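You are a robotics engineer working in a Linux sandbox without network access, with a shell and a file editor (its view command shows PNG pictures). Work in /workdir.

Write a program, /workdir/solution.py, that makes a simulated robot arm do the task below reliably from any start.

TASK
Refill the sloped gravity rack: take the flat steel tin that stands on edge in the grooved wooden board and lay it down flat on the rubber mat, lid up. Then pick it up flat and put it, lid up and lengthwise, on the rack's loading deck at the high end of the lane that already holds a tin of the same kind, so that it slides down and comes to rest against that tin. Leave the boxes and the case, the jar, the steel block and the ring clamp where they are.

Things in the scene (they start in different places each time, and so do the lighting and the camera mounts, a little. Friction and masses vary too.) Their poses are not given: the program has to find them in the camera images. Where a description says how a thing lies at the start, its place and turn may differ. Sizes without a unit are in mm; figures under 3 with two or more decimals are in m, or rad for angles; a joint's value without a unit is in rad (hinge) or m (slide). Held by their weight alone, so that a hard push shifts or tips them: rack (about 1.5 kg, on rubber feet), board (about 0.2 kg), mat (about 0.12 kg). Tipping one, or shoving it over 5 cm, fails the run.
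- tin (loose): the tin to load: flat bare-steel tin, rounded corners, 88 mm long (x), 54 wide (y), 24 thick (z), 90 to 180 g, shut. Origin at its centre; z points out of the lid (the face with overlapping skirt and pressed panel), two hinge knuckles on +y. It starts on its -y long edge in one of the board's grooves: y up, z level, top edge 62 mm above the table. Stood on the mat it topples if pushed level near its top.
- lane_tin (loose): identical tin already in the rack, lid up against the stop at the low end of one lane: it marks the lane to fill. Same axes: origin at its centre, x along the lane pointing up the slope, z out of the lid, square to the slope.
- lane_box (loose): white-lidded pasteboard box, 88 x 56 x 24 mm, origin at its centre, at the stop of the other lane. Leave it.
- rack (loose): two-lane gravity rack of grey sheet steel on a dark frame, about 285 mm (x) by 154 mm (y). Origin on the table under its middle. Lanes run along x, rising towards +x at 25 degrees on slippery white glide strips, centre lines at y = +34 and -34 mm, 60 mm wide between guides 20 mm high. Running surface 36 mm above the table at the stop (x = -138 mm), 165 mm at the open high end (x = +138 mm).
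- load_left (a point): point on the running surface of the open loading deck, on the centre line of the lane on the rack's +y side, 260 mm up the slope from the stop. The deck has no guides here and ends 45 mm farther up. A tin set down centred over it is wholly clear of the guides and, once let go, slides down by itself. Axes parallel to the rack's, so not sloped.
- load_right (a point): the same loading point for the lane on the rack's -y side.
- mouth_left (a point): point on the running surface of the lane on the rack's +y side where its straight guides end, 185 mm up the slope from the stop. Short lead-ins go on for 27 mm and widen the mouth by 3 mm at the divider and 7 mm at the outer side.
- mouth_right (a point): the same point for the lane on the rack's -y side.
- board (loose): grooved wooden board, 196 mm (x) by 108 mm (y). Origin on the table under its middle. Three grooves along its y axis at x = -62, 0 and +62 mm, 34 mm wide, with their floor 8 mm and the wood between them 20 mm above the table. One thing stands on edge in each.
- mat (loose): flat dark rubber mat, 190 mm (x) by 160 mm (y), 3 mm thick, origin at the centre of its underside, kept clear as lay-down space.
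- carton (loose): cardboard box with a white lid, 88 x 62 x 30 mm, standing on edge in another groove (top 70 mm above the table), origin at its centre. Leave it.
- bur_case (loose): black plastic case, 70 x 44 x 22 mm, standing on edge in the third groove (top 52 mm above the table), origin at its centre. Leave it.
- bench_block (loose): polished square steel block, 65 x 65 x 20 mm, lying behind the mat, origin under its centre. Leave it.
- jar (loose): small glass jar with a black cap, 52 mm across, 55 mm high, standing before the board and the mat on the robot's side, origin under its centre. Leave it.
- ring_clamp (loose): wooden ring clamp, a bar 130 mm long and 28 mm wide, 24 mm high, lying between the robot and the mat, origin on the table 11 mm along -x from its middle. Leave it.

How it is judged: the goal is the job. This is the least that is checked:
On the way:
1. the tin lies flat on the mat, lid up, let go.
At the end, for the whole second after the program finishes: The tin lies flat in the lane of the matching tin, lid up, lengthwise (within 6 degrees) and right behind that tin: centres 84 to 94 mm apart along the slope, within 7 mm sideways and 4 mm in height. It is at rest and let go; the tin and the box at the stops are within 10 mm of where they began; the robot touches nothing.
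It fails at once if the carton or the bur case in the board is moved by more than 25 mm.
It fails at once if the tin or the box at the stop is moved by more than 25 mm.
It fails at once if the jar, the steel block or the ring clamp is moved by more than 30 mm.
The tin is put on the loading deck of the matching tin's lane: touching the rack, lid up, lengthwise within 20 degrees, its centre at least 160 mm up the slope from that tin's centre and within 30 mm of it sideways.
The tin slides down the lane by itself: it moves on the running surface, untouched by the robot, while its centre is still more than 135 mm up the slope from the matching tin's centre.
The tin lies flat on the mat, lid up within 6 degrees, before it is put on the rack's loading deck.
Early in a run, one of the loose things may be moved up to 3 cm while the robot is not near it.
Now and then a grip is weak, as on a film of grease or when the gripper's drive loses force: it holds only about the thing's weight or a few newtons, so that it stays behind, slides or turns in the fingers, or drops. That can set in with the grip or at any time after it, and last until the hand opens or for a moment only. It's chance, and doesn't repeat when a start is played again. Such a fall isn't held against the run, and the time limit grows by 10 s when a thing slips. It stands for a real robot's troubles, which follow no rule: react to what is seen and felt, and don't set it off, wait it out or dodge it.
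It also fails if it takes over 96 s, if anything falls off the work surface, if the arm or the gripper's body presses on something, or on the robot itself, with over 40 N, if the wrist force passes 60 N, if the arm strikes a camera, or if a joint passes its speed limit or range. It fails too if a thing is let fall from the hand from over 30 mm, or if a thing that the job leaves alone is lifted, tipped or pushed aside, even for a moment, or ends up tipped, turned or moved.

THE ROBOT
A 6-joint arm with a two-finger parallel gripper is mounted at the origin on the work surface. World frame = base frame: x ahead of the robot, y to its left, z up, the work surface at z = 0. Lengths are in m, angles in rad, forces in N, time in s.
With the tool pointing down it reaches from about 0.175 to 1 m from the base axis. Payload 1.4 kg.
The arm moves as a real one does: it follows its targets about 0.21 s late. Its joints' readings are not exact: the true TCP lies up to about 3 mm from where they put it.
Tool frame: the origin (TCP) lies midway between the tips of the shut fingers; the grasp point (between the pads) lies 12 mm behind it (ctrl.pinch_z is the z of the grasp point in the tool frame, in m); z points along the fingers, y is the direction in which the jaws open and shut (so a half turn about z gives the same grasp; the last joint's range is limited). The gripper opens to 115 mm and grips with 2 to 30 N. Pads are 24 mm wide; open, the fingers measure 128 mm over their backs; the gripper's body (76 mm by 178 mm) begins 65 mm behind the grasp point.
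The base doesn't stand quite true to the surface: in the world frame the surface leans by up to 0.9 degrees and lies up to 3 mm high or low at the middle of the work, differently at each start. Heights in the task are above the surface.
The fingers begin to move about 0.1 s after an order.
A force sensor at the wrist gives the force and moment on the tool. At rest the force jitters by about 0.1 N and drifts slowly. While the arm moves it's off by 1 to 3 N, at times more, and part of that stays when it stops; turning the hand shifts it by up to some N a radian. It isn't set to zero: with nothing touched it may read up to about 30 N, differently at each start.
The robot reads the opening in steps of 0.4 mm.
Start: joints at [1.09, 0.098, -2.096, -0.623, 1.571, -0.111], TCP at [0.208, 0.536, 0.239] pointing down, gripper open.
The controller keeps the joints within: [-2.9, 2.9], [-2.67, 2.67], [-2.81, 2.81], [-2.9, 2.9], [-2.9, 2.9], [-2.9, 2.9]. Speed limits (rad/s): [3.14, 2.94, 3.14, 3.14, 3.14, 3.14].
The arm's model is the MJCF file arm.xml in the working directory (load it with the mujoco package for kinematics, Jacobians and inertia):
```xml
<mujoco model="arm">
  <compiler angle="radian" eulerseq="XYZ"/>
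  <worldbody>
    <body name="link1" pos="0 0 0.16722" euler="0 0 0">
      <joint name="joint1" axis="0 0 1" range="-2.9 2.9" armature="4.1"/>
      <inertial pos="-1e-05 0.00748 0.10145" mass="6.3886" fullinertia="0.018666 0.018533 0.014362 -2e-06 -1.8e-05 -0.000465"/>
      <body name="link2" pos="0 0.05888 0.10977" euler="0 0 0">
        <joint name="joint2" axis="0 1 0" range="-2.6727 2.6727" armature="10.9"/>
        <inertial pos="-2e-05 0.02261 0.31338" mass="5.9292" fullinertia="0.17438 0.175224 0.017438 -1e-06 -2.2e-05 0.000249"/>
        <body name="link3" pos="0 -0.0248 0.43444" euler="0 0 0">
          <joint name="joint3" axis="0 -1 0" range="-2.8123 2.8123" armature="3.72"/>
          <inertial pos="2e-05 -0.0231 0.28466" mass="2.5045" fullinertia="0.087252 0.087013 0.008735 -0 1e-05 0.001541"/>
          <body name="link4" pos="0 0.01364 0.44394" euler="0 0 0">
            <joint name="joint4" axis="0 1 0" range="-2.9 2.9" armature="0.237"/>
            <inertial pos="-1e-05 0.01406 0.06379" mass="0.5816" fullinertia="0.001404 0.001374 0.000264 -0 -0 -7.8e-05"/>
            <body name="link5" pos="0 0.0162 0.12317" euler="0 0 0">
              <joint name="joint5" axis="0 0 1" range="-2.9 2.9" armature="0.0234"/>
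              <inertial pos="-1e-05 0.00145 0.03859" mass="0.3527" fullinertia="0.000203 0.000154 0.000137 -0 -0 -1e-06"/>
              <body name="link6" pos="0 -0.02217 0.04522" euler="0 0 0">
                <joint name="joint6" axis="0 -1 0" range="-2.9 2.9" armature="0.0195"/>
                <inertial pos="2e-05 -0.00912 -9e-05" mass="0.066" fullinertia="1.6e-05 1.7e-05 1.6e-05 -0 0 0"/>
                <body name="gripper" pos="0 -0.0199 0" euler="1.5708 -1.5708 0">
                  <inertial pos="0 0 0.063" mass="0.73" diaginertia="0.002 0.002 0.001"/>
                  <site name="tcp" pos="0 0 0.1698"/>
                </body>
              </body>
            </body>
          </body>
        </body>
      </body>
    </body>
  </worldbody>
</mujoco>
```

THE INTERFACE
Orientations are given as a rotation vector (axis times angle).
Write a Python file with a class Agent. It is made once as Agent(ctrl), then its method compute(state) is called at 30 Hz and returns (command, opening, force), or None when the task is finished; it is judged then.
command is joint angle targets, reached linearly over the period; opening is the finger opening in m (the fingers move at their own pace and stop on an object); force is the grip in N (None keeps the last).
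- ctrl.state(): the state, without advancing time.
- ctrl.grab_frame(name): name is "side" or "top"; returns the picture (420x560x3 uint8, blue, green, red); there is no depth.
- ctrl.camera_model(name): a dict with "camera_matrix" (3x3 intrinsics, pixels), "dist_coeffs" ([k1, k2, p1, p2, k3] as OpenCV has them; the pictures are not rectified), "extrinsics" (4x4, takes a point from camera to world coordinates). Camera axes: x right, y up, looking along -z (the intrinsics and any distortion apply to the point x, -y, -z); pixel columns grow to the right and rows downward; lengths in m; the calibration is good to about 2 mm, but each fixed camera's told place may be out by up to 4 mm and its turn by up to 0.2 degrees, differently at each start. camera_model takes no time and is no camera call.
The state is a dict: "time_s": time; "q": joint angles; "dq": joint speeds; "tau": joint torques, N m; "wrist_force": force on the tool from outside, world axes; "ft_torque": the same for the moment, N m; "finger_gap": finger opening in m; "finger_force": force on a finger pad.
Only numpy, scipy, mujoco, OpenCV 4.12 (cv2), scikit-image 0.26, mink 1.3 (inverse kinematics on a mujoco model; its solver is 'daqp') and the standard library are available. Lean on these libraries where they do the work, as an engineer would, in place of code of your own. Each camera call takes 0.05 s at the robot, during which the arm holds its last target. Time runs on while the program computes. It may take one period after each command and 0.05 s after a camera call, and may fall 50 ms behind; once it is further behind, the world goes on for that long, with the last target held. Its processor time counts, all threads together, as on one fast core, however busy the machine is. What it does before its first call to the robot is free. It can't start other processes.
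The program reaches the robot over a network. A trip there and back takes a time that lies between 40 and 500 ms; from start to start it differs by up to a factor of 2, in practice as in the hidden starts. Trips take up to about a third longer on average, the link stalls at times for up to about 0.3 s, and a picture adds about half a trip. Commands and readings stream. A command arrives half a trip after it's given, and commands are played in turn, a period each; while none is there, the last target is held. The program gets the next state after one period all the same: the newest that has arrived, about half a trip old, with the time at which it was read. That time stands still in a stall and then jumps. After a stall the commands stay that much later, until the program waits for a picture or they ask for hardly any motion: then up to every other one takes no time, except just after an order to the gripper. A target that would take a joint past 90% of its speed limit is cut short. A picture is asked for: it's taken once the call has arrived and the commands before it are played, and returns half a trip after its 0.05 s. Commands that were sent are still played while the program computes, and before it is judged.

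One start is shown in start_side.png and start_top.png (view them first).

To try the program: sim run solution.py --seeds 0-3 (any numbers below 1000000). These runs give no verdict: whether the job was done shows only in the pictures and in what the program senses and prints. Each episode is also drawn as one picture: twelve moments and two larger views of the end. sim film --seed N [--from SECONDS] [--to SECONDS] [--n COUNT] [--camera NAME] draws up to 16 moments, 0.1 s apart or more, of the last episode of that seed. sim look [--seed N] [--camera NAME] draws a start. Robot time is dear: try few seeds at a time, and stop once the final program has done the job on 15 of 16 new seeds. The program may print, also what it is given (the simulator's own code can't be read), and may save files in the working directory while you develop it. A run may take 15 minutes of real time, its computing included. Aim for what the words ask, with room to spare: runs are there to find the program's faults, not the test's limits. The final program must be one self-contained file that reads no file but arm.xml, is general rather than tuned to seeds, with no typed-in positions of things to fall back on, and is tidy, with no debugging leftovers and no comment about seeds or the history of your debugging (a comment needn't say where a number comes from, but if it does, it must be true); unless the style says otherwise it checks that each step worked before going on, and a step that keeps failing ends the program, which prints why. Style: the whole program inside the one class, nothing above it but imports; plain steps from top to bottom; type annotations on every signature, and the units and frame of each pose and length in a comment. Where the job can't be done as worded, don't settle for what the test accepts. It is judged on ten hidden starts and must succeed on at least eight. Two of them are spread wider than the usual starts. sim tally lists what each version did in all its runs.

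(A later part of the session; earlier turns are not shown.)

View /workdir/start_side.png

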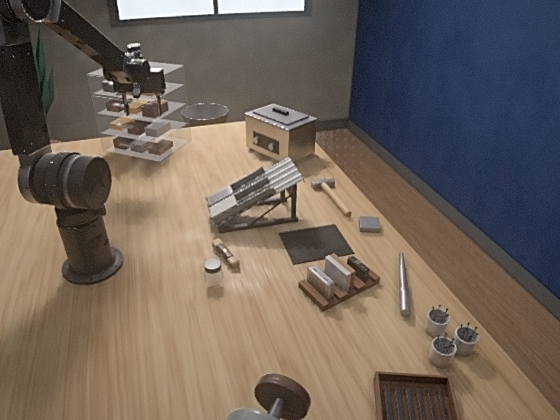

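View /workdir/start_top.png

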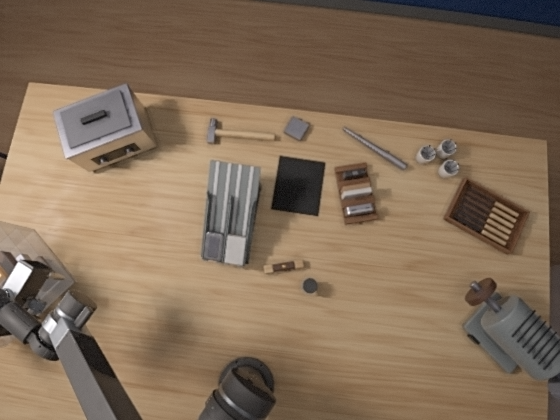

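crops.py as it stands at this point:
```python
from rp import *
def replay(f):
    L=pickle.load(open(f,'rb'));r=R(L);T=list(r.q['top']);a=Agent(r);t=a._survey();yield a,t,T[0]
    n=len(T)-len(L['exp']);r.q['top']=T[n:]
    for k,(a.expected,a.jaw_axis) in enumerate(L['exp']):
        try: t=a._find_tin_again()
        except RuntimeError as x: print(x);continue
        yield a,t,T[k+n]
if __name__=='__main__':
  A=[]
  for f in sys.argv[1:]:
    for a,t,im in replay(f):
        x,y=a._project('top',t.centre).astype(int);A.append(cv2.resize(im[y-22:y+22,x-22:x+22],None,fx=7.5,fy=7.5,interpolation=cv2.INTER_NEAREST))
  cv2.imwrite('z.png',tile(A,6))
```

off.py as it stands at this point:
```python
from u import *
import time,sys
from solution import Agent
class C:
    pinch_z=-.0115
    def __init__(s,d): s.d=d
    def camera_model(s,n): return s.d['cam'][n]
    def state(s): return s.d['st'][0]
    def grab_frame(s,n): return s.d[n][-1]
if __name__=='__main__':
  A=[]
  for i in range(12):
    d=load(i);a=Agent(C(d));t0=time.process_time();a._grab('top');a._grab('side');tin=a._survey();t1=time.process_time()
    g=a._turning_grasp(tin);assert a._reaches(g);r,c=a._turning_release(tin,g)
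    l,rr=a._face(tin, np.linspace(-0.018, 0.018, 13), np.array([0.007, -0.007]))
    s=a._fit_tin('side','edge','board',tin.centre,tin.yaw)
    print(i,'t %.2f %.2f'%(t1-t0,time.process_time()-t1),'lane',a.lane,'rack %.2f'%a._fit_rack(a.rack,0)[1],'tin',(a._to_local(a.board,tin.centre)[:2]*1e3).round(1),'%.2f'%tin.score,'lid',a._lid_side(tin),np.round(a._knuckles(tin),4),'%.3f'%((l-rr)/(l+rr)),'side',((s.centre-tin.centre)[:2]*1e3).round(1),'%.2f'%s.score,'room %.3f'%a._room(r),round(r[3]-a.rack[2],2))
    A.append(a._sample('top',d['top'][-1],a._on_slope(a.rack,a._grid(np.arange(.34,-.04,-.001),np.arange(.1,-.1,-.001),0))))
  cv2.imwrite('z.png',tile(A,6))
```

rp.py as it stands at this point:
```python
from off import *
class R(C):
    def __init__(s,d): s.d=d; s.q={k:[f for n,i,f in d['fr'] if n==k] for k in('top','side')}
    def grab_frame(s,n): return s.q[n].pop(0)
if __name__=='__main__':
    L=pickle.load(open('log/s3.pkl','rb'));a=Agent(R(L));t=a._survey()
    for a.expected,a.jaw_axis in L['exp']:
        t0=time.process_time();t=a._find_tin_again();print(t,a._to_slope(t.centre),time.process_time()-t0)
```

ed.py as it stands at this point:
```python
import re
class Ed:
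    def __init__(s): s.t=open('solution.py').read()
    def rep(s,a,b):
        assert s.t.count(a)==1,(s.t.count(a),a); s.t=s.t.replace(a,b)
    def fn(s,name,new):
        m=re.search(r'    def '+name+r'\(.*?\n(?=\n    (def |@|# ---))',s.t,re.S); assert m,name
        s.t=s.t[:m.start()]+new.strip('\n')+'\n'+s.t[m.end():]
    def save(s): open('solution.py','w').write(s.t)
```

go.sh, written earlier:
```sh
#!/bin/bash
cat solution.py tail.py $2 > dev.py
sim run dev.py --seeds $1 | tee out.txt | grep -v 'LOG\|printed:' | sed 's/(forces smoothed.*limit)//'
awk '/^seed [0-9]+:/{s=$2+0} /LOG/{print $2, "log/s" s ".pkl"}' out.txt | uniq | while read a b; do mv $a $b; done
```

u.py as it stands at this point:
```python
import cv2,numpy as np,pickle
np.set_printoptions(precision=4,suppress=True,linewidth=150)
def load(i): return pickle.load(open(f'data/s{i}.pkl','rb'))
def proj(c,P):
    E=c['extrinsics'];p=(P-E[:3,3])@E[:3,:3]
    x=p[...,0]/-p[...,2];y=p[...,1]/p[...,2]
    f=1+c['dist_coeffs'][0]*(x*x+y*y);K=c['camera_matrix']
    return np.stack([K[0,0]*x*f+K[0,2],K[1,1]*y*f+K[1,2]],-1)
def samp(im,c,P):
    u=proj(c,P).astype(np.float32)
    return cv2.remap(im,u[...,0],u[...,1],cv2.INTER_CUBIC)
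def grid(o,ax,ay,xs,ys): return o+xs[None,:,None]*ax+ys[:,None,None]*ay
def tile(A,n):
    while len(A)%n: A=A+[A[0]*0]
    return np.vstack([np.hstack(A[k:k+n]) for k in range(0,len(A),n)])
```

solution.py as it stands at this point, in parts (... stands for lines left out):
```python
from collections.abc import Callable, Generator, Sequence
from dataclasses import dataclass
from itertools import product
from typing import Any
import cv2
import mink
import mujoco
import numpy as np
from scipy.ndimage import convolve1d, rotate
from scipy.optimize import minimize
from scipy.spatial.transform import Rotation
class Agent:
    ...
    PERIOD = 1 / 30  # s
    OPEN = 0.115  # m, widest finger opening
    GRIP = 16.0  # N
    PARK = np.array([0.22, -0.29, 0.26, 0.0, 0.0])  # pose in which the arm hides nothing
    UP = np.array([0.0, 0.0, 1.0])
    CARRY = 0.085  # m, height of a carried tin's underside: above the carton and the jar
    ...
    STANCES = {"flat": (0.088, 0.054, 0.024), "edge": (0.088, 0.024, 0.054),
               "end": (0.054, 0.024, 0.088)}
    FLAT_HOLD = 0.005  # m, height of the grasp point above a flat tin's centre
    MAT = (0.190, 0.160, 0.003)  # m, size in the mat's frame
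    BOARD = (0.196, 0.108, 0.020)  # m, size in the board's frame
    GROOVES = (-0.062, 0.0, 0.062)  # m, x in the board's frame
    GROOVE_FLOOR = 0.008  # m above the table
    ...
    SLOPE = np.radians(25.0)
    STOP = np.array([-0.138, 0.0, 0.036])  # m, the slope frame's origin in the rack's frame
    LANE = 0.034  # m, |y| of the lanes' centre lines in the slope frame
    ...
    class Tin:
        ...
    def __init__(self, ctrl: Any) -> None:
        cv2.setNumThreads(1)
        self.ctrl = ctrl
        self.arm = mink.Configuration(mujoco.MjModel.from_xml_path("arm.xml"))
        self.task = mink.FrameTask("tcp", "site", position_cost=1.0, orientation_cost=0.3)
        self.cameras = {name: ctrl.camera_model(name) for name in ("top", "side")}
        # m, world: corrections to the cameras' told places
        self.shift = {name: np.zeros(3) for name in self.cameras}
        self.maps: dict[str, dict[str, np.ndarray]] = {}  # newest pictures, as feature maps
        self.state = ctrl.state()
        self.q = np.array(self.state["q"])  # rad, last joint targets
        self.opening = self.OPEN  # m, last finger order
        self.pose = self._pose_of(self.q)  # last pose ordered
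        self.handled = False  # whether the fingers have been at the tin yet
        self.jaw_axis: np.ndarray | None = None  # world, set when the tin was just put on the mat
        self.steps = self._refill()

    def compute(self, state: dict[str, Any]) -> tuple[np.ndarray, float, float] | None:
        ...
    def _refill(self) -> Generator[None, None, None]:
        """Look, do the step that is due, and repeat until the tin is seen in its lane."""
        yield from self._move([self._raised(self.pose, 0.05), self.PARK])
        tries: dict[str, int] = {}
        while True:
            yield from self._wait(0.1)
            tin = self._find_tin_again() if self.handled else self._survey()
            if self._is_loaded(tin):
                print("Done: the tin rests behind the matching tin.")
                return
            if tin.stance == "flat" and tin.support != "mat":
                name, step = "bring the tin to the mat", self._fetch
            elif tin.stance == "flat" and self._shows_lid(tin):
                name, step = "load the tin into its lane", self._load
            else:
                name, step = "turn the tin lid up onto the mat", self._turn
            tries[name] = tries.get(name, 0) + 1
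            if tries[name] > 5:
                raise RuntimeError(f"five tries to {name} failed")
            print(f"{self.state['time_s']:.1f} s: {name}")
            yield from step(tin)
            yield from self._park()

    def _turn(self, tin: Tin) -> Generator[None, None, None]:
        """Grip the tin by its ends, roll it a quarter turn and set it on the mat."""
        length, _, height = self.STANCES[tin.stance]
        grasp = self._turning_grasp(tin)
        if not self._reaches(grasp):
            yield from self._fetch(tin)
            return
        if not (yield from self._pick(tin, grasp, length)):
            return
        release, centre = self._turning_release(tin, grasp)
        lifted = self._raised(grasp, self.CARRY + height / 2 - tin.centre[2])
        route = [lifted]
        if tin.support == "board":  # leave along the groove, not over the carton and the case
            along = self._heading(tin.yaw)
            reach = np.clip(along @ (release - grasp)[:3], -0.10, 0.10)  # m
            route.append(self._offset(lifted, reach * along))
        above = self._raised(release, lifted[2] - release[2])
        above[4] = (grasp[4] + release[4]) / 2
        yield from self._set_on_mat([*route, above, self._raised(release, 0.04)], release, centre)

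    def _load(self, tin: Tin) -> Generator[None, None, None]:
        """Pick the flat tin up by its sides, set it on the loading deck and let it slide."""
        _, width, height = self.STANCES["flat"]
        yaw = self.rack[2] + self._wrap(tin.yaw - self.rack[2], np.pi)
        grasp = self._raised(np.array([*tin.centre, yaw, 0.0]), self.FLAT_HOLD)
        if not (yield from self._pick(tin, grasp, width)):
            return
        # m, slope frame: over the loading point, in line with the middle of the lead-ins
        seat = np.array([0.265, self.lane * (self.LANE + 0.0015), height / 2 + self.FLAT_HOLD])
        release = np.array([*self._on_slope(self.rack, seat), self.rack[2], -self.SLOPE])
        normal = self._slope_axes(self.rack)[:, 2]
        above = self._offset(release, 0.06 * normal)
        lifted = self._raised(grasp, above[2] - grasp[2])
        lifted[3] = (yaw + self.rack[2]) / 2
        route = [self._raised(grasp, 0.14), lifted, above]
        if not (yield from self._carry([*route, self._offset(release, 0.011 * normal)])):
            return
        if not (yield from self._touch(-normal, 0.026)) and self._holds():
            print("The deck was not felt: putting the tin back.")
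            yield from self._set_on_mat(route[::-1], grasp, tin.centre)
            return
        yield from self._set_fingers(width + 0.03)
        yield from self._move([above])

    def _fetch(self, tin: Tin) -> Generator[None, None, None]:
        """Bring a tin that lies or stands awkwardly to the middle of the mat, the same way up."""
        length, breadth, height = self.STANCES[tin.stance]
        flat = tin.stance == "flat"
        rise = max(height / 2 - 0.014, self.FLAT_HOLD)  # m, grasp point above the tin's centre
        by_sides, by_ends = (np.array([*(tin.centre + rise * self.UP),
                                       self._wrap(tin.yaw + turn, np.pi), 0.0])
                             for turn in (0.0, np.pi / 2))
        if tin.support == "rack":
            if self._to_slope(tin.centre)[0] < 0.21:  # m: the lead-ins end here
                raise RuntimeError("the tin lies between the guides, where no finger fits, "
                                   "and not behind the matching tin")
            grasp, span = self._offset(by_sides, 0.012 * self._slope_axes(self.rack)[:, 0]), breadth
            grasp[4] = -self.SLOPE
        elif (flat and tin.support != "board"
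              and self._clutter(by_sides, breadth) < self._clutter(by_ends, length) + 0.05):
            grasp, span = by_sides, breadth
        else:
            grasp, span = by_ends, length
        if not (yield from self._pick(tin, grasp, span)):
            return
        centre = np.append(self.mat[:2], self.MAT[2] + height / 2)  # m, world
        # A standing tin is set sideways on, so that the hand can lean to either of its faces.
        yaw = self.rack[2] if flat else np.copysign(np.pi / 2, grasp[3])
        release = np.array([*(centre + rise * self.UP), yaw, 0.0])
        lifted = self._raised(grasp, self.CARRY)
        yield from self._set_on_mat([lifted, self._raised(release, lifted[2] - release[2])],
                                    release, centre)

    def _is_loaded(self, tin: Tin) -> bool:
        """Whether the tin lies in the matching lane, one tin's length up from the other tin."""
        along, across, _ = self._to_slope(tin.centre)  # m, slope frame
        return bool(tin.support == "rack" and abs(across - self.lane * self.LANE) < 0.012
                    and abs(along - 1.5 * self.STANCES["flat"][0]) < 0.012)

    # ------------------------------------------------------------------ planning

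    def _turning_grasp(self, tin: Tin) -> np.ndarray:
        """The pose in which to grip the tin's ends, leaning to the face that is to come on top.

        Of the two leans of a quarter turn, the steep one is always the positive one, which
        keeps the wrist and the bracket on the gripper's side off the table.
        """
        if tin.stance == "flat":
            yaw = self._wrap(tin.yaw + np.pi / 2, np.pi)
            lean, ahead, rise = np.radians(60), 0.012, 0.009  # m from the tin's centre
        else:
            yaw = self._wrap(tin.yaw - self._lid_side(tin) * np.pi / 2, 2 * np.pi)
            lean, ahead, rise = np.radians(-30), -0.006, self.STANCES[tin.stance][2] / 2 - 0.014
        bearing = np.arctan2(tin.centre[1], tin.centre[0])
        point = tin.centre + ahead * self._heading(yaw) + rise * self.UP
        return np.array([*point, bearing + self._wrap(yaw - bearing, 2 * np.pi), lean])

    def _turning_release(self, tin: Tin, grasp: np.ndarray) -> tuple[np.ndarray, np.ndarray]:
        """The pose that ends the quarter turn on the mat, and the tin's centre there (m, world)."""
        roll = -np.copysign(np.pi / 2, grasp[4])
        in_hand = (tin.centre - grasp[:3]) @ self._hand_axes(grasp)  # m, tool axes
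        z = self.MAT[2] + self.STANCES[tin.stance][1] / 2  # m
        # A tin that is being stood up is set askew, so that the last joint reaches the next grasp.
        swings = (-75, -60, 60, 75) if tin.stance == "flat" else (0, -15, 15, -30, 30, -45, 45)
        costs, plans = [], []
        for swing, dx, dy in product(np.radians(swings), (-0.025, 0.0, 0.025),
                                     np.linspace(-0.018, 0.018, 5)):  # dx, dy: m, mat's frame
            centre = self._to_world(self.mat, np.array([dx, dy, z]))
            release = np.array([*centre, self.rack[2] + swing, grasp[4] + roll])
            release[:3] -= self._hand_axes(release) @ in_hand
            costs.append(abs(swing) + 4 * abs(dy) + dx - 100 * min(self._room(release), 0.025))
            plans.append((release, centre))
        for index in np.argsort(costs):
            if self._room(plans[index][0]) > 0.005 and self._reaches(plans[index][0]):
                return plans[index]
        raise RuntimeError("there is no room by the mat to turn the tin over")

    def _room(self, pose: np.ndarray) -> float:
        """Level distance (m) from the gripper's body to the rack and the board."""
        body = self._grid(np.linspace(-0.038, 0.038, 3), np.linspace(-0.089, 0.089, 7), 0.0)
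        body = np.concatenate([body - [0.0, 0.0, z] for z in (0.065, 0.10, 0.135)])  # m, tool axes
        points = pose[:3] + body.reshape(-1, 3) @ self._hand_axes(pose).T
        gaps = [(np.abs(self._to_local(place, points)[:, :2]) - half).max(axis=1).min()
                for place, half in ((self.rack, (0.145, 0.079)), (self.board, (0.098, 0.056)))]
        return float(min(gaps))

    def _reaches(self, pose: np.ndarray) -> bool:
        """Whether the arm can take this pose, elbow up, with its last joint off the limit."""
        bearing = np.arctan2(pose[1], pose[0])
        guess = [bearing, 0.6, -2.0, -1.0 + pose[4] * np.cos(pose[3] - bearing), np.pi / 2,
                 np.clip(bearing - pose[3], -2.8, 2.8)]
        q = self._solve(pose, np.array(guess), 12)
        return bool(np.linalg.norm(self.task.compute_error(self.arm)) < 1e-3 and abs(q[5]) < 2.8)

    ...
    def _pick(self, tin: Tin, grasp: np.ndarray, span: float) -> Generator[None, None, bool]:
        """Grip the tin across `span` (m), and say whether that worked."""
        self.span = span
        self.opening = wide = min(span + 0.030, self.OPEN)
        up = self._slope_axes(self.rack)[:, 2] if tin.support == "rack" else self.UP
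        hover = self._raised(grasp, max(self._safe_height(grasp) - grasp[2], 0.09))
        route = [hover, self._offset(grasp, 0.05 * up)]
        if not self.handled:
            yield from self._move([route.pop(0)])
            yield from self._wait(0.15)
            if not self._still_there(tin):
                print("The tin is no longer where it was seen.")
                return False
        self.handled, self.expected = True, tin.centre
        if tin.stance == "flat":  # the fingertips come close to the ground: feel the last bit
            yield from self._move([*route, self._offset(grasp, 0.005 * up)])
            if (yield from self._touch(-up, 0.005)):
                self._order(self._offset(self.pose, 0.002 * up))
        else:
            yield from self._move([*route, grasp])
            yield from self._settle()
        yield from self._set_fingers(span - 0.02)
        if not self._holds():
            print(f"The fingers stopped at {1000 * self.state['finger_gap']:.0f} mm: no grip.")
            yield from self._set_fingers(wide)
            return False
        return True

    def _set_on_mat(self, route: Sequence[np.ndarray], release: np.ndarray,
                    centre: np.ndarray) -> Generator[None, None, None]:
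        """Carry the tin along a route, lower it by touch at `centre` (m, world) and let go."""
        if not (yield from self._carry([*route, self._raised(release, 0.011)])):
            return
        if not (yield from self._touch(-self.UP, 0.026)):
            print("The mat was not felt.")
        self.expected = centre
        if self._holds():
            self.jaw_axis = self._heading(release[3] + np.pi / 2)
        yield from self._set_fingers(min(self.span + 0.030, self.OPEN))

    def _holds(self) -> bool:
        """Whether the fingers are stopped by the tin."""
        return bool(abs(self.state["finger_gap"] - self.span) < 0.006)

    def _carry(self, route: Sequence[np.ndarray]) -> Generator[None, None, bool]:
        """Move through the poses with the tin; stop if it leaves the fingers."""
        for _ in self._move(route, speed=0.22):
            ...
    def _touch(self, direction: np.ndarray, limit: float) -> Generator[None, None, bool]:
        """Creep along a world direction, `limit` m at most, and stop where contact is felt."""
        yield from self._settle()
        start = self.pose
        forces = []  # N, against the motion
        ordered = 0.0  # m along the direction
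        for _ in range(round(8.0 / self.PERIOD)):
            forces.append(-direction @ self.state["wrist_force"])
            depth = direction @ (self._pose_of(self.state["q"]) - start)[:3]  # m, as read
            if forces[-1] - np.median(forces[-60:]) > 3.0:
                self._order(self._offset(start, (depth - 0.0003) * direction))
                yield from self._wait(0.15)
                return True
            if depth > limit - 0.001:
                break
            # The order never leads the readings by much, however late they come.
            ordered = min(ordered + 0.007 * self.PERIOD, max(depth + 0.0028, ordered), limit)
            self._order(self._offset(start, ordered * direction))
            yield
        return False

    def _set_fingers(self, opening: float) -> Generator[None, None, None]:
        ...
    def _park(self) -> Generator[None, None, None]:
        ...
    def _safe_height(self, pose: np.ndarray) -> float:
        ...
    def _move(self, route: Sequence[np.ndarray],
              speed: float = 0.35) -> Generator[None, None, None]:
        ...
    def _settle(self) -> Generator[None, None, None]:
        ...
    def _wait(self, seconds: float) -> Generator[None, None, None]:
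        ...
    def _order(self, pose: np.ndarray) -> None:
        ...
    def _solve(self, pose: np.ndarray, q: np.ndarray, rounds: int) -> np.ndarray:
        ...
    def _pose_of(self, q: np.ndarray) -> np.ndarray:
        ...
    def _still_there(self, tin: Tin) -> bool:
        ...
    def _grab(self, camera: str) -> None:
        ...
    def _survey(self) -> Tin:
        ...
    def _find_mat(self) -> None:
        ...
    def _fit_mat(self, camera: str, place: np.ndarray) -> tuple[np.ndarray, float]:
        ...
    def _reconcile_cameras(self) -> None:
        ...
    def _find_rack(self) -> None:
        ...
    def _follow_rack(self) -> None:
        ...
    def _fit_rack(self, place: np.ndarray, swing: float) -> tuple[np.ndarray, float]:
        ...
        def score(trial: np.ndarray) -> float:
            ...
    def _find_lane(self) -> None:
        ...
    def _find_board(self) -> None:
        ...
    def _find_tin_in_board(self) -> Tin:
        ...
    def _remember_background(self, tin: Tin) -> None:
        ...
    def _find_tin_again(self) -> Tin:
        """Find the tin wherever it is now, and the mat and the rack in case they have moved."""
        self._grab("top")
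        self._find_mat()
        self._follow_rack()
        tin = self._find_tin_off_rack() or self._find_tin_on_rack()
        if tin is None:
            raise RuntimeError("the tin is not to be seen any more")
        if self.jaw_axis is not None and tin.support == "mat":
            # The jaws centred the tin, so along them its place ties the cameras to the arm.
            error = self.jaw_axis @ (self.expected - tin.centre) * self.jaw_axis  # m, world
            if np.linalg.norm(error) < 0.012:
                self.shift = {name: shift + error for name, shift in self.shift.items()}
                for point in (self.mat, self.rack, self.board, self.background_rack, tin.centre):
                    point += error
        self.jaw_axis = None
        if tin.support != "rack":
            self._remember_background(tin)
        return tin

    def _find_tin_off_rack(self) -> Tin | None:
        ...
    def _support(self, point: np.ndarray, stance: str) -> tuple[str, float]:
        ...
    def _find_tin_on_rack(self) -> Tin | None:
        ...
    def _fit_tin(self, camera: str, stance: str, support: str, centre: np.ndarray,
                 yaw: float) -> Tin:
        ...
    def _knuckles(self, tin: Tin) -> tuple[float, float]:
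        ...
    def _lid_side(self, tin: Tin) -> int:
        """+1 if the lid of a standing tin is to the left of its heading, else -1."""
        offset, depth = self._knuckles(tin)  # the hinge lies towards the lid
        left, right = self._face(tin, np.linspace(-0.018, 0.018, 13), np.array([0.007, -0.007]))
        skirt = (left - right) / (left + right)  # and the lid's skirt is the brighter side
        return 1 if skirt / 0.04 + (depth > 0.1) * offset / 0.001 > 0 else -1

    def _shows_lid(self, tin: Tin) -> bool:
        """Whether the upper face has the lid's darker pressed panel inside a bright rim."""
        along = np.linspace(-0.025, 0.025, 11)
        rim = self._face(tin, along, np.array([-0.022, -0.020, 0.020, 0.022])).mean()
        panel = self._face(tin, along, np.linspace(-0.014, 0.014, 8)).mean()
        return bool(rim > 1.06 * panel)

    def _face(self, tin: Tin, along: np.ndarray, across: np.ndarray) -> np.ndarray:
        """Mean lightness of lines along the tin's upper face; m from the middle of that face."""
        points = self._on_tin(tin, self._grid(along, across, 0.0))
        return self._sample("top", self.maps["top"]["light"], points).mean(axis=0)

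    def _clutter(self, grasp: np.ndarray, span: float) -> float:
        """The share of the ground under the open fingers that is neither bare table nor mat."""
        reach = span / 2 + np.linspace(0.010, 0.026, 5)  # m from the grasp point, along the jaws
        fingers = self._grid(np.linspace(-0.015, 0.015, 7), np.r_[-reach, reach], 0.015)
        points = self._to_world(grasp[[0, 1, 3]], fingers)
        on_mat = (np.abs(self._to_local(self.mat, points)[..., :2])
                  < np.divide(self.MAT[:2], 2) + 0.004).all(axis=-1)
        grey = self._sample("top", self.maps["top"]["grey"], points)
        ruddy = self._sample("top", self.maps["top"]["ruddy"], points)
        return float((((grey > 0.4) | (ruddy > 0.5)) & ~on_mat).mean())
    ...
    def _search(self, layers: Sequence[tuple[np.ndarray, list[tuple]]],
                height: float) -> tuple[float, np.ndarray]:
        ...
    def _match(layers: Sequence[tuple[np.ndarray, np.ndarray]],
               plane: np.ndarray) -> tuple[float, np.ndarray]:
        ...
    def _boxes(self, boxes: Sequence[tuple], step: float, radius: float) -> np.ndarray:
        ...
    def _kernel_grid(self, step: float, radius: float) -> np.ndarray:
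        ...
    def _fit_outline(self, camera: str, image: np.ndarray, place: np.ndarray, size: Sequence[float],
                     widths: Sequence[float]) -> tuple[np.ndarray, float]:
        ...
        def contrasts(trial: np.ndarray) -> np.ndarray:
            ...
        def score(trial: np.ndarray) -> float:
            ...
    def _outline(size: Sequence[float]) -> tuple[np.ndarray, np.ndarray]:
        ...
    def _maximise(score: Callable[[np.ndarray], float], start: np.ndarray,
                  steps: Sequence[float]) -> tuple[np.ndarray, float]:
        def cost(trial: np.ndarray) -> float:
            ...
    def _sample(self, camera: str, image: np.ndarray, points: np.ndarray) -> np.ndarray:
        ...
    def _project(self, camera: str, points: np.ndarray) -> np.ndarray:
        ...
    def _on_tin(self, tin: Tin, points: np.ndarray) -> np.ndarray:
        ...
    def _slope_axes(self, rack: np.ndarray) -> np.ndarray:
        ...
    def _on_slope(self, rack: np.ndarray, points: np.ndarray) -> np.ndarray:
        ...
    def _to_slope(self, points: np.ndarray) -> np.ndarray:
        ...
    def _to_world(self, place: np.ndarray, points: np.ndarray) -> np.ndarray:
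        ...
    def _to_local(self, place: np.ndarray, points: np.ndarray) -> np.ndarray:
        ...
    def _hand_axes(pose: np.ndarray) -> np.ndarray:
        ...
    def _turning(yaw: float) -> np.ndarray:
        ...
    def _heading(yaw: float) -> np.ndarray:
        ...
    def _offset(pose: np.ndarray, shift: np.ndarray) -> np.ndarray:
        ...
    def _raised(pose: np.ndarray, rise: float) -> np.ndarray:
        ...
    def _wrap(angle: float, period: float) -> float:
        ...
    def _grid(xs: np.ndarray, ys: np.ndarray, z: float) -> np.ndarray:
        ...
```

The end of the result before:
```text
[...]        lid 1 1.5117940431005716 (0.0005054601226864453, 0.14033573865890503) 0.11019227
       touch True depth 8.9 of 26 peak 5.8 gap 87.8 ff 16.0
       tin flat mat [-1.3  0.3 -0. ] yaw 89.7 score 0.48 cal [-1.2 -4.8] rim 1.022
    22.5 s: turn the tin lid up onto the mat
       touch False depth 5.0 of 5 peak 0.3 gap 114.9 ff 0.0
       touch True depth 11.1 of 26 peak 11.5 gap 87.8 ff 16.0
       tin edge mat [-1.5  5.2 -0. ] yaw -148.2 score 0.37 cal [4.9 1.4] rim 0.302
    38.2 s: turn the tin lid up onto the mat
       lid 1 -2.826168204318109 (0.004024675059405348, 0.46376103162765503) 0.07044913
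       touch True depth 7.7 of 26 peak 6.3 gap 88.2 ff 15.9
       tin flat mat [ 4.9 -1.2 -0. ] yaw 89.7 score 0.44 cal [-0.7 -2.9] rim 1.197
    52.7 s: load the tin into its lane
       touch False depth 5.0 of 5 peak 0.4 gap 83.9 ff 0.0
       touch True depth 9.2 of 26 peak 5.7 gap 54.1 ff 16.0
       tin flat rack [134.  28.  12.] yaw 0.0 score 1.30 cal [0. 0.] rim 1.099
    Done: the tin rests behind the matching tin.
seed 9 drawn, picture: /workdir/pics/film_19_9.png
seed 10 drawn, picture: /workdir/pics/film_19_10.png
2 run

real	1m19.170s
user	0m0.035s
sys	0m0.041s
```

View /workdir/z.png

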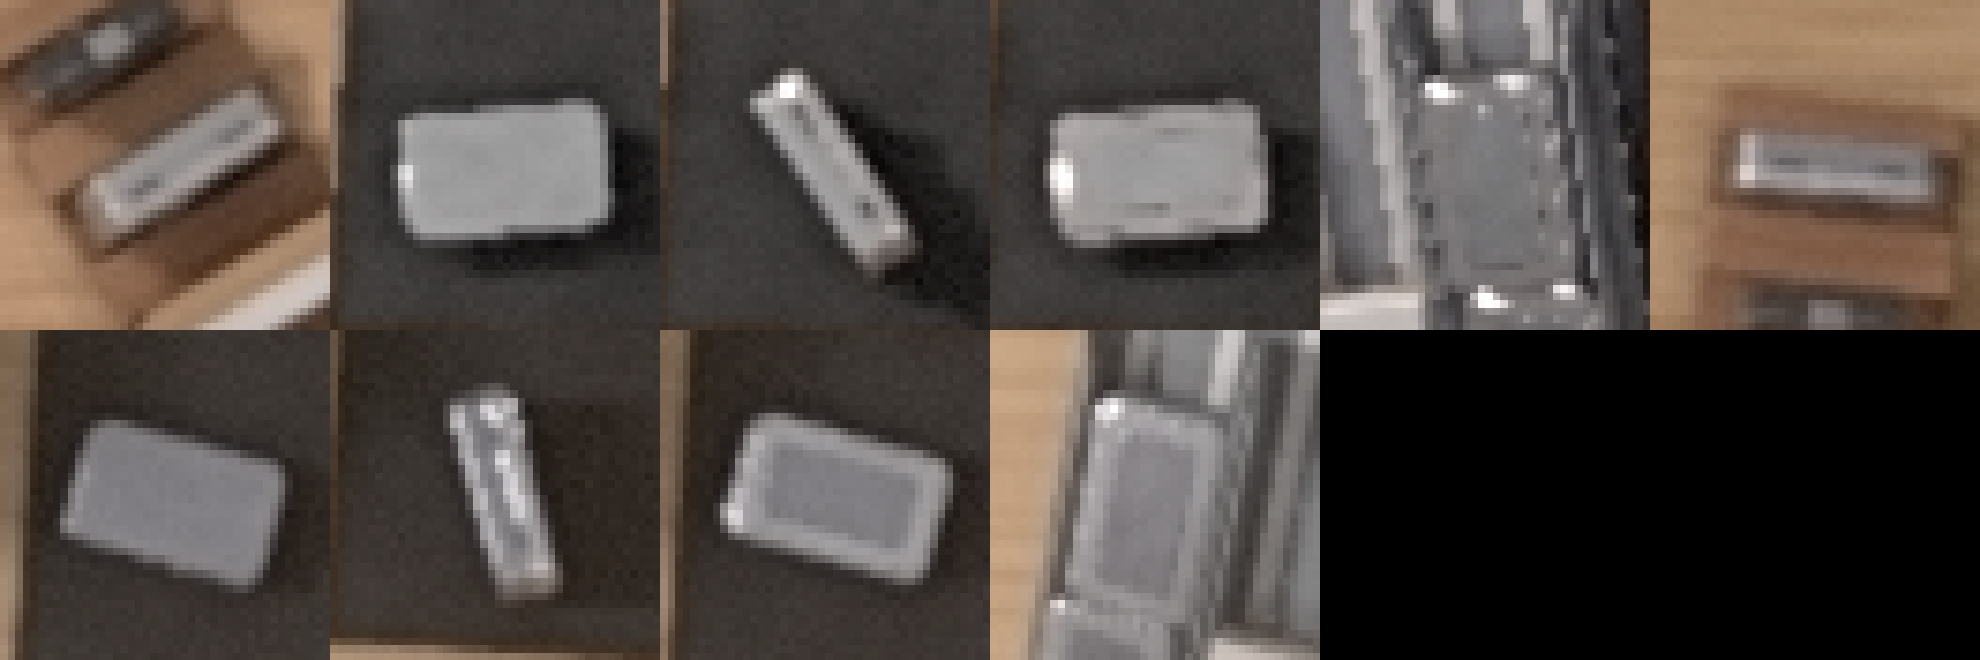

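```bash
cd /workdir; cat > rel.py <<'E'
from crops import *
for f in sys.argv[1:]:
  for a,t,im in replay(f):
    if t.stance=='flat' and t.support!='rack':
        out=[]
        for hx,hy in((.036,.020),(.037,.021),(.034,.0215)):
          g=a._grid(np.linspace(-hx,hx,37),np.linspace(-hy,hy,21),0.)
          v=np.log(a._sample('top',a.maps['top']['light'],a._on_tin(t,g)))
          B=(g+[0,0,1]).reshape(-1,3);r=v-(B@np.linalg.lstsq(B,v.ravel())[0]).reshape(v.shape)
          out+=[r.std(),r[6:-6,5:-5].std()]
        print(f,np.round(np.array(out)*100,2))
E
python rel.py keep/*.pkl
python - <<'E'
from off import *
import glob
from rp import R
for f in [f'data/s{i}.pkl' for i in range(12)]+sorted(glob.glob('keep/*')):
    d=pickle.load(open(f,'rb'));a=Agent(C(d) if 'top' in d else R(d));a._survey()
    lid = a._grid(np.linspace(0.008, 0.080, 25), np.linspace(-0.021, 0.021, 15), 0.024);o=[]
    for side in (a.lane,-a.lane):
        p=a._on_slope(a.rack, lid + [0.0, side * a.LANE, 0.0]);l=a._sample('top',a.maps['top']['light'],p)
        o+=[20*np.abs(np.diff(np.log(l), axis=1)).mean(),a._sample('top',a.maps['top']['grey'],p).mean(),l.mean()]
    z=.035;ts=[a._fit_tin("top", "edge", "board",a._to_world(a.board, np.array([x, 0.0, z])),a.board[2] + np.pi / 2) for x in a.GROOVES]
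    print(f,np.round(o,2),np.round(sorted([(t.score,a._knuckles(t)[1]) for t in ts]),2).tolist())
E
```

```text
keep/f10.pkl [1.52 1.08 1.71 1.08 1.41 1.05]
keep/f10.pkl [8.37 1.73 9.08 1.85 8.   1.58]
keep/f9.pkl [1.74 1.42 1.89 1.42 1.64 1.37]
keep/f9.pkl [3.65 1.77 4.41 1.88 3.24 1.7 ]
keep/s3.pkl [7.95 2.88 8.71 3.05 6.63 2.39]
keep/s6.pkl [4.94 2.47 5.33 2.5  5.42 2.51]
keep/s7.pkl [8.78 1.78 9.39 1.86 8.85 1.59]
keep/s8.pkl [6.18 1.74 6.8  1.85 6.55 1.7 ]
keep/s9.pkl [4.98 2.73 5.28 2.73 4.75 2.56]
keep/s9.pkl [5.24 2.7  5.32 2.65 5.09 2.52]
keep/s9.pkl [3.83 1.93 4.51 2.07 3.48 1.81]
data/s0.pkl [0.8  0.9  1.14 0.11 0.85 1.41] [[0.04, 0.25], [0.21, 0.01], [0.33, 0.13]]
data/s1.pkl [0.56 0.91 0.6  0.11 0.78 0.94] [[0.04, 0.3], [0.12, 0.07], [0.28, 0.14]]
data/s2.pkl [0.56 0.85 0.73 0.09 0.83 1.22] [[0.04, 0.22], [0.18, 0.03], [0.36, 0.17]]
data/s3.pkl [0.67 0.87 0.75 0.1  0.86 1.29] [[0.05, 0.28], [0.16, 0.0], [0.39, 0.1]]
data/s4.pkl [0.74 0.88 0.93 0.09 0.86 1.4 ] [[0.05, 0.22], [0.16, 0.01], [0.41, 0.18]]
data/s5.pkl [0.81 0.97 0.7  0.13 0.74 1.13] [[0.05, 0.03], [0.15, 0.02], [0.29, 0.13]]
data/s6.pkl [0.46 0.92 1.51 0.11 0.68 1.35] [[0.03, -0.02], [0.16, 0.01], [0.32, 0.18]]
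data/s7.pkl [0.65 0.95 1.04 0.08 0.9  1.44] [[0.04, -0.0], [0.23, 0.01], [0.38, 0.14]]
data/s8.pkl [0.62 1.04 1.01 0.12 0.78 1.2 ] [[0.06, 0.28], [0.13, 0.02], [0.4, 0.15]]
data/s9.pkl [0.47 0.91 0.7  0.1  0.83 1.21] [[0.04, 0.3], [0.16, 0.02], [0.37, 0.17]]
data/s10.pkl [0.75 0.86 0.88 0.11 0.71 1.28] [[0.03, 0.24], [0.12, 0.01], [0.35, 0.14]]
data/s11.pkl [0.44 0.99 0.63 0.09 0.74 1.23] [[0.04, 0.06], [0.13, 0.02], [0.39, 0.15]]
keep/f10.pkl [0.71 0.85 0.89 0.11 0.71 1.29] [[0.03, 0.24], [0.12, 0.01], [0.35, 0.14]]
keep/f9.pkl [0.43 0.92 0.74 0.09 0.83 1.25] [[0.04, 0.31], [0.16, 0.02], [0.38, 0.17]]
keep/s3.pkl [0.65 0.88 0.77 0.1  0.85 1.3 ] [[0.05, 0.27], [0.16, 0.01], [0.41, 0.11]]
keep/s6.pkl [0.23 0.96 1.67 0.09 0.71 1.41] [[0.03, 0.01], [0.17, 0.0], [0.37, 0.16]]
keep/s7.pkl [0.64 0.94 1.04 0.08 0.9  1.43] [[0.04, -0.01], [0.23, 0.01], [0.37, 0.13]]
keep/s8.pkl [0.57 1.04 1.01 0.1  0.79 1.29] [[0.05, 0.27], [0.13, 0.01], [0.4, 0.13]]
keep/s9.pkl [0.43 0.92 0.74 0.09 0.83 1.25] [[0.04, 0.31], [0.16, 0.02], [0.38, 0.17]]
```

```bash
cd /workdir; python - <<'E'
from ed import Ed
e=Ed()
e.rep('''            if tin.stance == "flat" and tin.support != "mat":
                name, step = "bring the tin to the mat", self._fetch
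            elif tin.stance == "flat" and self._shows_lid(tin):
                name, step = "load the tin into its lane", self._load
            else:
                name, step = "turn the tin lid up onto the mat", self._turn
''','''            lid_up = tin.stance == "flat" and self._shows_lid(tin)
            if not lid_up and self._can_turn(tin):
                name, step = "turn the tin onto the mat", self._turn
            elif lid_up and self._can_load(tin):
                name, step = "load the tin into its lane", self._load
            else:
                name, step = "bring the tin to the middle of the mat", self._fetch
''')
e.rep('> 5:\n','> 6:\n');e.rep("five tries","six tries")
e.rep('''        if not self._reaches(grasp):
            yield from self._fetch(tin)
            return
''','')
e.rep('''        yield from self._set_on_mat([*route, above, self._raised(release, 0.04)], release, centre)
''','''        route += [above, self._raised(release, 0.055)]
        if (yield from self._set_on_mat(route, release, centre)):
            self.laid = centre, self._heading(release[3]) if tin.stance == "flat" else self.UP
''')
e.rep('''        yaw = self.rack[2] + self._wrap(tin.yaw - self.rack[2], np.pi)
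        grasp = self._raised(np.array([*tin.centre, yaw, 0.0]), self.FLAT_HOLD)
''','''        grasp = self._loading_grasp(tin)
''')
e.rep("(yaw + self.rack[2]) / 2","(grasp[3] + release[3]) / 2")
e.rep('''        if not (yield from self._carry([*route, self._offset(release, 0.011 * normal)])):
            return
        if not (yield from self._touch(-normal, 0.026)) and self._holds():
''','''        if not (yield from self._carry([*route, self._offset(release, 0.017 * normal)], wary=True)):
            yield from self._settle()
            if self._holds():
                yield from self._set_on_mat([], grasp, tin.centre)
            return
        if not (yield from self._touch(-normal, 0.030)) and self._holds():
''')
e.fn('_fetch','''
    def _fetch(self, tin: Tin) -> Generator[None, None, None]:
        """Bring a tin that has landed awkwardly to the middle of the mat, the same way up."""
        length, _, height = self.STANCES[tin.stance]
        grasp, span = self._fetching_grasp(tin)
        yaw = self.rack[2]
        # Set it down with the heading that the next step needs.
        if tin.stance != "flat" or (span < length and not self._shows_lid(tin)):
            yaw += np.copysign(np.pi / 2, grasp[3])
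        if not (yield from self._pick(tin, grasp, span)):
            return
        centre = self._to_world(self.mat, np.array([-0.015, 0.0, self.MAT[2] + height / 2]))  # m
        release = np.array([*centre, yaw, 0.0 if tin.support == "rack" else grasp[4]])
        release[:3] -= self._hand_axes(release) @ self._in_hand(tin, grasp)
        lifted = self._raised(grasp, self.CARRY)
        yield from self._set_on_mat([lifted, self._raised(release, lifted[2] - release[2])],
                                    release, centre)
''')
e.rep('''    def _turning_grasp(''','''    def _can_turn(self, tin: Tin) -> bool:
        """Whether the leaning hand has room and reach for the tin where it is."""
        grasp = self._turning_grasp(tin)
        if tin.stance == "flat" and (tin.support != "mat" or abs(grasp[3] - self.rack[2]) > 0.6):
            return False
        return self._room(grasp) > 0.005 and self._reaches(grasp)

    def _can_load(self, tin: Tin) -> bool:
        """Whether the tin lies free on the mat and the cameras have been tied to the arm."""
        return tin.support == "mat" and self.tied and self._room(self._loading_grasp(tin)) > 0.005

    def _loading_grasp(self, tin: Tin) -> np.ndarray:
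        """The pose in which to grip a flat tin's long sides from above."""
        yaw = self.rack[2] + self._wrap(tin.yaw - self.rack[2], np.pi)
        return self._raised(np.array([*tin.centre, yaw, 0.0]), self.FLAT_HOLD)

    def _fetching_grasp(self, tin: Tin) -> tuple[np.ndarray, float]:
        """The least cramped pose in which to grip a stray tin, and the width (m) gripped."""
        length, breadth, height = self.STANCES[tin.stance]
        if tin.support == "rack":
            yaw = self._loading_grasp(tin)[3]
            if self._to_slope(tin.centre)[0] < 0.21 or abs(yaw - self.rack[2]) > 0.6:
                raise RuntimeError("the tin is stuck on the rack where the fingers can't grip it")
            point = tin.centre + self._slope_axes(self.rack) @ [0.012, 0.0, self.FLAT_HOLD]  # m
            return np.array([*point, yaw, -self.SLOPE]), breadth
        ways = [(np.pi / 2, length)]
        if tin.stance == "flat" and tin.support != "board":
            ways.append((0.0, breadth))
        costs, plans = [], []
        for (turn, span), lean in product(ways, np.radians([0, 25, -25])):
            rise = max(height / 2 - 0.014, self.FLAT_HOLD + 0.008 * abs(lean))  # m above the centre
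            grasp = np.array([*(tin.centre + rise * self.UP), self._wrap(tin.yaw + turn, np.pi), lean])
            if self._room(grasp) > 0.005 and self._reaches(grasp):
                costs.append(self._clutter(grasp, span) + span + 0.2 * abs(lean))
                plans.append((grasp, span))
        if not plans:
            raise RuntimeError("the tin has landed where the hand can't get at it")
        return plans[int(np.argmin(costs))]

    def _turning_grasp(''')
e.rep('''        in_hand = (tin.centre - grasp[:3]) @ self._hand_axes(grasp)  # m, tool axes
''','')
e.rep("@ in_hand","@ self._in_hand(tin, grasp)")
e.fn('_room','''
    def _room(self, pose: np.ndarray) -> float:
        """Level distance (m) from the gripper's body to the rack and, if it is low, the board."""
        body = np.array(list(product((-0.038, 0.0, 0.038), np.linspace(-0.089, 0.089, 7),
                                     (-0.065, -0.10, -0.135))))  # m, tool axes, from the grasp point
        points = pose[:3] + body @ self._hand_axes(pose).T
        obstacles = [(self.rack, (0.145, 0.079))]  # place and half sizes (m)
        if abs(pose[4]) > np.radians(35):
            obstacles.append((self.board, (0.098, 0.056)))
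        return float(min((np.abs(self._to_local(place, points)[:, :2]) - half).max(axis=1).min()
                         for place, half in obstacles))
''')
e.rep("self._set_fingers(span - 0.02)","self._set_fingers(span - 0.012)")
e.fn('_set_on_mat','''
    def _set_on_mat(self, route: Sequence[np.ndarray], release: np.ndarray,
                    centre: np.ndarray) -> Generator[None, None, bool]:
        """Carry the tin along a route, lower it by touch at `centre` (m, world) and let go."""
        if not (yield from self._carry([*route, self._raised(release, 0.020)])):
            return False
        if not (yield from self._touch(-self.UP, 0.036)):
            print("The mat was not felt.")
        self.expected, held = centre, self._holds()
        if held:
            self.jaw_axis = self._heading(release[3] + np.pi / 2)
        yield from self._set_fingers(min(self.span + 0.030, self.OPEN))
        return held
''')
e.fn('_carry','''
    def _carry(self, route: Sequence[np.ndarray],
               wary: bool = False) -> Generator[None, None, bool]:
        """Move through the poses with the tin, and stop if it leaves the fingers.

        If `wary`, stop too when the grip weakens while the tin is still over where it lay.
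        """
        start = self.pose
        for _ in self._move(route, speed=0.22):
            self.expected = self._pose_of(self.state["q"])[:3]
            if self.state["finger_gap"] < self.span - 0.006:
                print("The tin slipped out of the fingers.")
                return False
            if (wary and self.state["finger_force"] < 0.65 * self.GRIP
                    and np.linalg.norm((self.pose - start)[:2]) < 0.01):
                print("The grip has weakened.")
                return False
            yield
        return True
''')
e.rep("round(8.0 / self.PERIOD)","round(11.0 / self.PERIOD)")
e.rep('''        self.steps = self._refill()
''','''        self.tied = False  # whether the cameras have been tied to the arm
        # The tin's centre (m, world) and its lid's direction (world) after the last quarter turn
        self.laid: tuple[np.ndarray, np.ndarray] | None = None
        self.steps = self._refill()
''')
e.rep('''        if self.jaw_axis is not None and tin.support == "mat":''','''        if self.jaw_axis is not None and (tin.stance, tin.support) == ("flat", "mat"):''')
e.rep('''                    point += error
''','''                    point += error
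                self.tied = True
''')
e.rep('''        offset, depth = self._knuckles(tin)  #''','''        known = self._known_lid(tin) @ self._heading(tin.yaw + np.pi / 2)
        if abs(known) > 0.9:
            return 1 if known > 0 else -1
        offset, depth = self._knuckles(tin)  #''')
e.fn('_shows_lid','''
    def _shows_lid(self, tin: Tin) -> bool:
        """Whether a flat tin's upper face has the lid's pressed panel; its underside is plain."""
        face = self._grid(np.linspace(-0.035, 0.035, 36), np.linspace(-0.0205, 0.0205, 21), 0.0)
        light = self._sample("top", self.maps["top"]["light"], self._on_tin(tin, face)).ravel()
        if light.mean() > 1.5:  # glare hides the panel
            return True
        shading = (face + self.UP).reshape(-1, 3)
        relief = np.std(light - shading @ np.linalg.lstsq(shading, light)[0]) / light.mean()
        return bool(relief > (0.019 if self._known_lid(tin)[2] > 0.9 else 0.026))

    def _known_lid(self, tin: Tin) -> np.ndarray:
        """The lid's direction (world) if the tin is still as the hand turned it, else zero."""
        if self.laid is None or np.linalg.norm(tin.centre - self.laid[0]) > 0.013:
            return np.zeros(3)
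        return self.laid[1]
''')
e.save()
E
python - <<'E'
import pickle,glob,numpy as np
for f in sorted(glob.glob('keep/*')):
    L=pickle.load(open(f,'rb'));S=L['st']
    v=[x['finger_force'] for x in S if x['op']<x['finger_gap']-.015 and x['pose'][2]>.06 and (abs(x['finger_gap']-.054)<.001 or abs(x['finger_gap']-.088)<.001)]
    print(f,np.percentile(v,[0,1,50,100]).round(1))
E
cat > x_drop.py <<'E'

_B2=Agent
class Agent(_B2):
    k=0;cnt=0;fired=None
    def _carry(s,route,**kw):
        s.k+=1
        key=int(abs(s.L['cam']['top']['extrinsics'][0][3])*1e7)
        which,at=PLAN[key]
        if s.k==which: s.fired=len(s.L['st'])+int(at*30)
        return (yield from super()._carry(route,**kw))
    def compute(s,st):
        r=super().compute(st)
        if r is not None and s.fired and 0<=len(s.L['st'])-s.fired<8: return r[0],s.span+.003,r[2]
        return r
E
cp x_drop.py x1.py; echo "PLAN={3119654:(1,.55),3113842:(1,1.2),3019046:(1,1.6),3090008:(2,1.5)}" >> x1.py
time ./go.sh 0,1,2,4 x1.py; python crops.py log/s{0,1,2,4}.pkl
```

View /workdir/z.png

```text
keep/f10.pkl [15.9 15.9 16.  16. ]
keep/f9.pkl [15.9 15.9 16.  16. ]
keep/s3.pkl [20. 20. 20. 20.]
keep/s6.pkl [15.9 15.9 16.  16. ]
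keep/s7.pkl [16. 16. 16. 16.]
keep/s8.pkl [16. 16. 16. 16.]
keep/s9.pkl [ 8.4  8.5 16.  16. ]
seed 0: ran (11.08 s, 0.63 s of it while the program computed)
  peaks : {'wrist_N': 2.08, 'joint_speed': 0.51}
    2.9 s: turn the tin onto the mat
    Traceback (most recent call last):
      File "/workdir/dev.py", line 919, in compute
        try: r=super().compute(st)
               ~~~~~~~~~~~~~~~^^^^
      File "/workdir/dev.py", line 80, in compute
        next(self.steps)
        ~~~~^^^^^^^^^^^^
      File "/workdir/dev.py", line 111, in _refill
        yield from step(tin)
      File "/workdir/dev.py", line 120, in _turn
        release, centre = self._turning_release(tin, grasp)
                          ~~~~~~~~~~~~~~~~~~~~~^^^^^^^^^^^^
      File "/workdir/dev.py", line 250, in _turning_release
        release[:3] -= self._hand_axes(release) @ self._in_hand(tin, grasp)
                                                  ^^^^^^^^^^^^^
    AttributeError: 'Agent' object has no attribute '_in_hand'
    
seed 1: ran (10.25 s, 0.53 s of it while the program computed)
  peaks : {'wrist_N': 1.1, 'joint_speed': 0.53}
    3.0 s: turn the tin onto the mat
    Traceback (most recent call last):
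      File "/workdir/dev.py", line 919, in compute
        try: r=super().compute(st)
               ~~~~~~~~~~~~~~~^^^^
      File "/workdir/dev.py", line 80, in compute
        next(self.steps)
        ~~~~^^^^^^^^^^^^
      File "/workdir/dev.py", line 111, in _refill
        yield from step(tin)
      File "/workdir/dev.py", line 120, in _turn
        release, centre = self._turning_release(tin, grasp)
                          ~~~~~~~~~~~~~~~~~~~~~^^^^^^^^^^^^
      File "/workdir/dev.py", line 250, in _turning_release
        release[:3] -= self._hand_axes(release) @ self._in_hand(tin, grasp)
                                                  ^^^^^^^^^^^^^
    AttributeError: 'Agent' object has no attribute '_in_hand'
    
seed 2: ran (10.32 s, 0.53 s of it while the program computed)
  peaks : {'wrist_N': 2.94, 'joint_speed': 0.51}
    3.0 s: turn the tin onto the mat
    Traceback (most recent call last):
      File "/workdir/dev.py", line 919, in compute
        try: r=super().compute(st)
               ~~~~~~~~~~~~~~~^^^^
      File "/workdir/dev.py", line 80, in compute
        next(self.steps)
        ~~~~^^^^^^^^^^^^
      File "/workdir/dev.py", line 111, in _refill
        yield from step(tin)
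      File "/workdir/dev.py", line 120, in _turn
        release, centre = self._turning_release(tin, grasp)
                          ~~~~~~~~~~~~~~~~~~~~~^^^^^^^^^^^^
      File "/workdir/dev.py", line 250, in _turning_release
        release[:3] -= self._hand_axes(release) @ self._in_hand(tin, grasp)
                                                  ^^^^^^^^^^^^^
    AttributeError: 'Agent' object has no attribute '_in_hand'
    
seed 4: ran (11.08 s, 0.84 s of it while the program computed)
  peaks : {'wrist_N': 2.35, 'joint_speed': 0.51}
    2.9 s: turn the tin onto the mat
    Traceback (most recent call last):
      File "/workdir/dev.py", line 919, in compute
        try: r=super().compute(st)
               ~~~~~~~~~~~~~~~^^^^
      File "/workdir/dev.py", line 80, in compute
        next(self.steps)
        ~~~~^^^^^^^^^^^^
      File "/workdir/dev.py", line 111, in _refill
        yield from step(tin)
      File "/workdir/dev.py", line 120, in _turn
        release, centre = self._turning_release(tin, grasp)
                          ~~~~~~~~~~~~~~~~~~~~~^^^^^^^^^^^^
      File "/workdir/dev.py", line 250, in _turning_release
        release[:3] -= self._hand_axes(release) @ self._in_hand(tin, grasp)
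                                                  ^^^^^^^^^^^^^
    AttributeError: 'Agent' object has no attribute '_in_hand'
    
seed 0 drawn, picture: /workdir/pics/film_23_0.png
seed 1 drawn, picture: /workdir/pics/film_23_1.png
seed 2 drawn, picture: /workdir/pics/film_23_2.png
seed 4 drawn, picture: /workdir/pics/film_23_4.png
4 run

real	0m19.960s
user	0m0.057s
sys	0m0.022s
```

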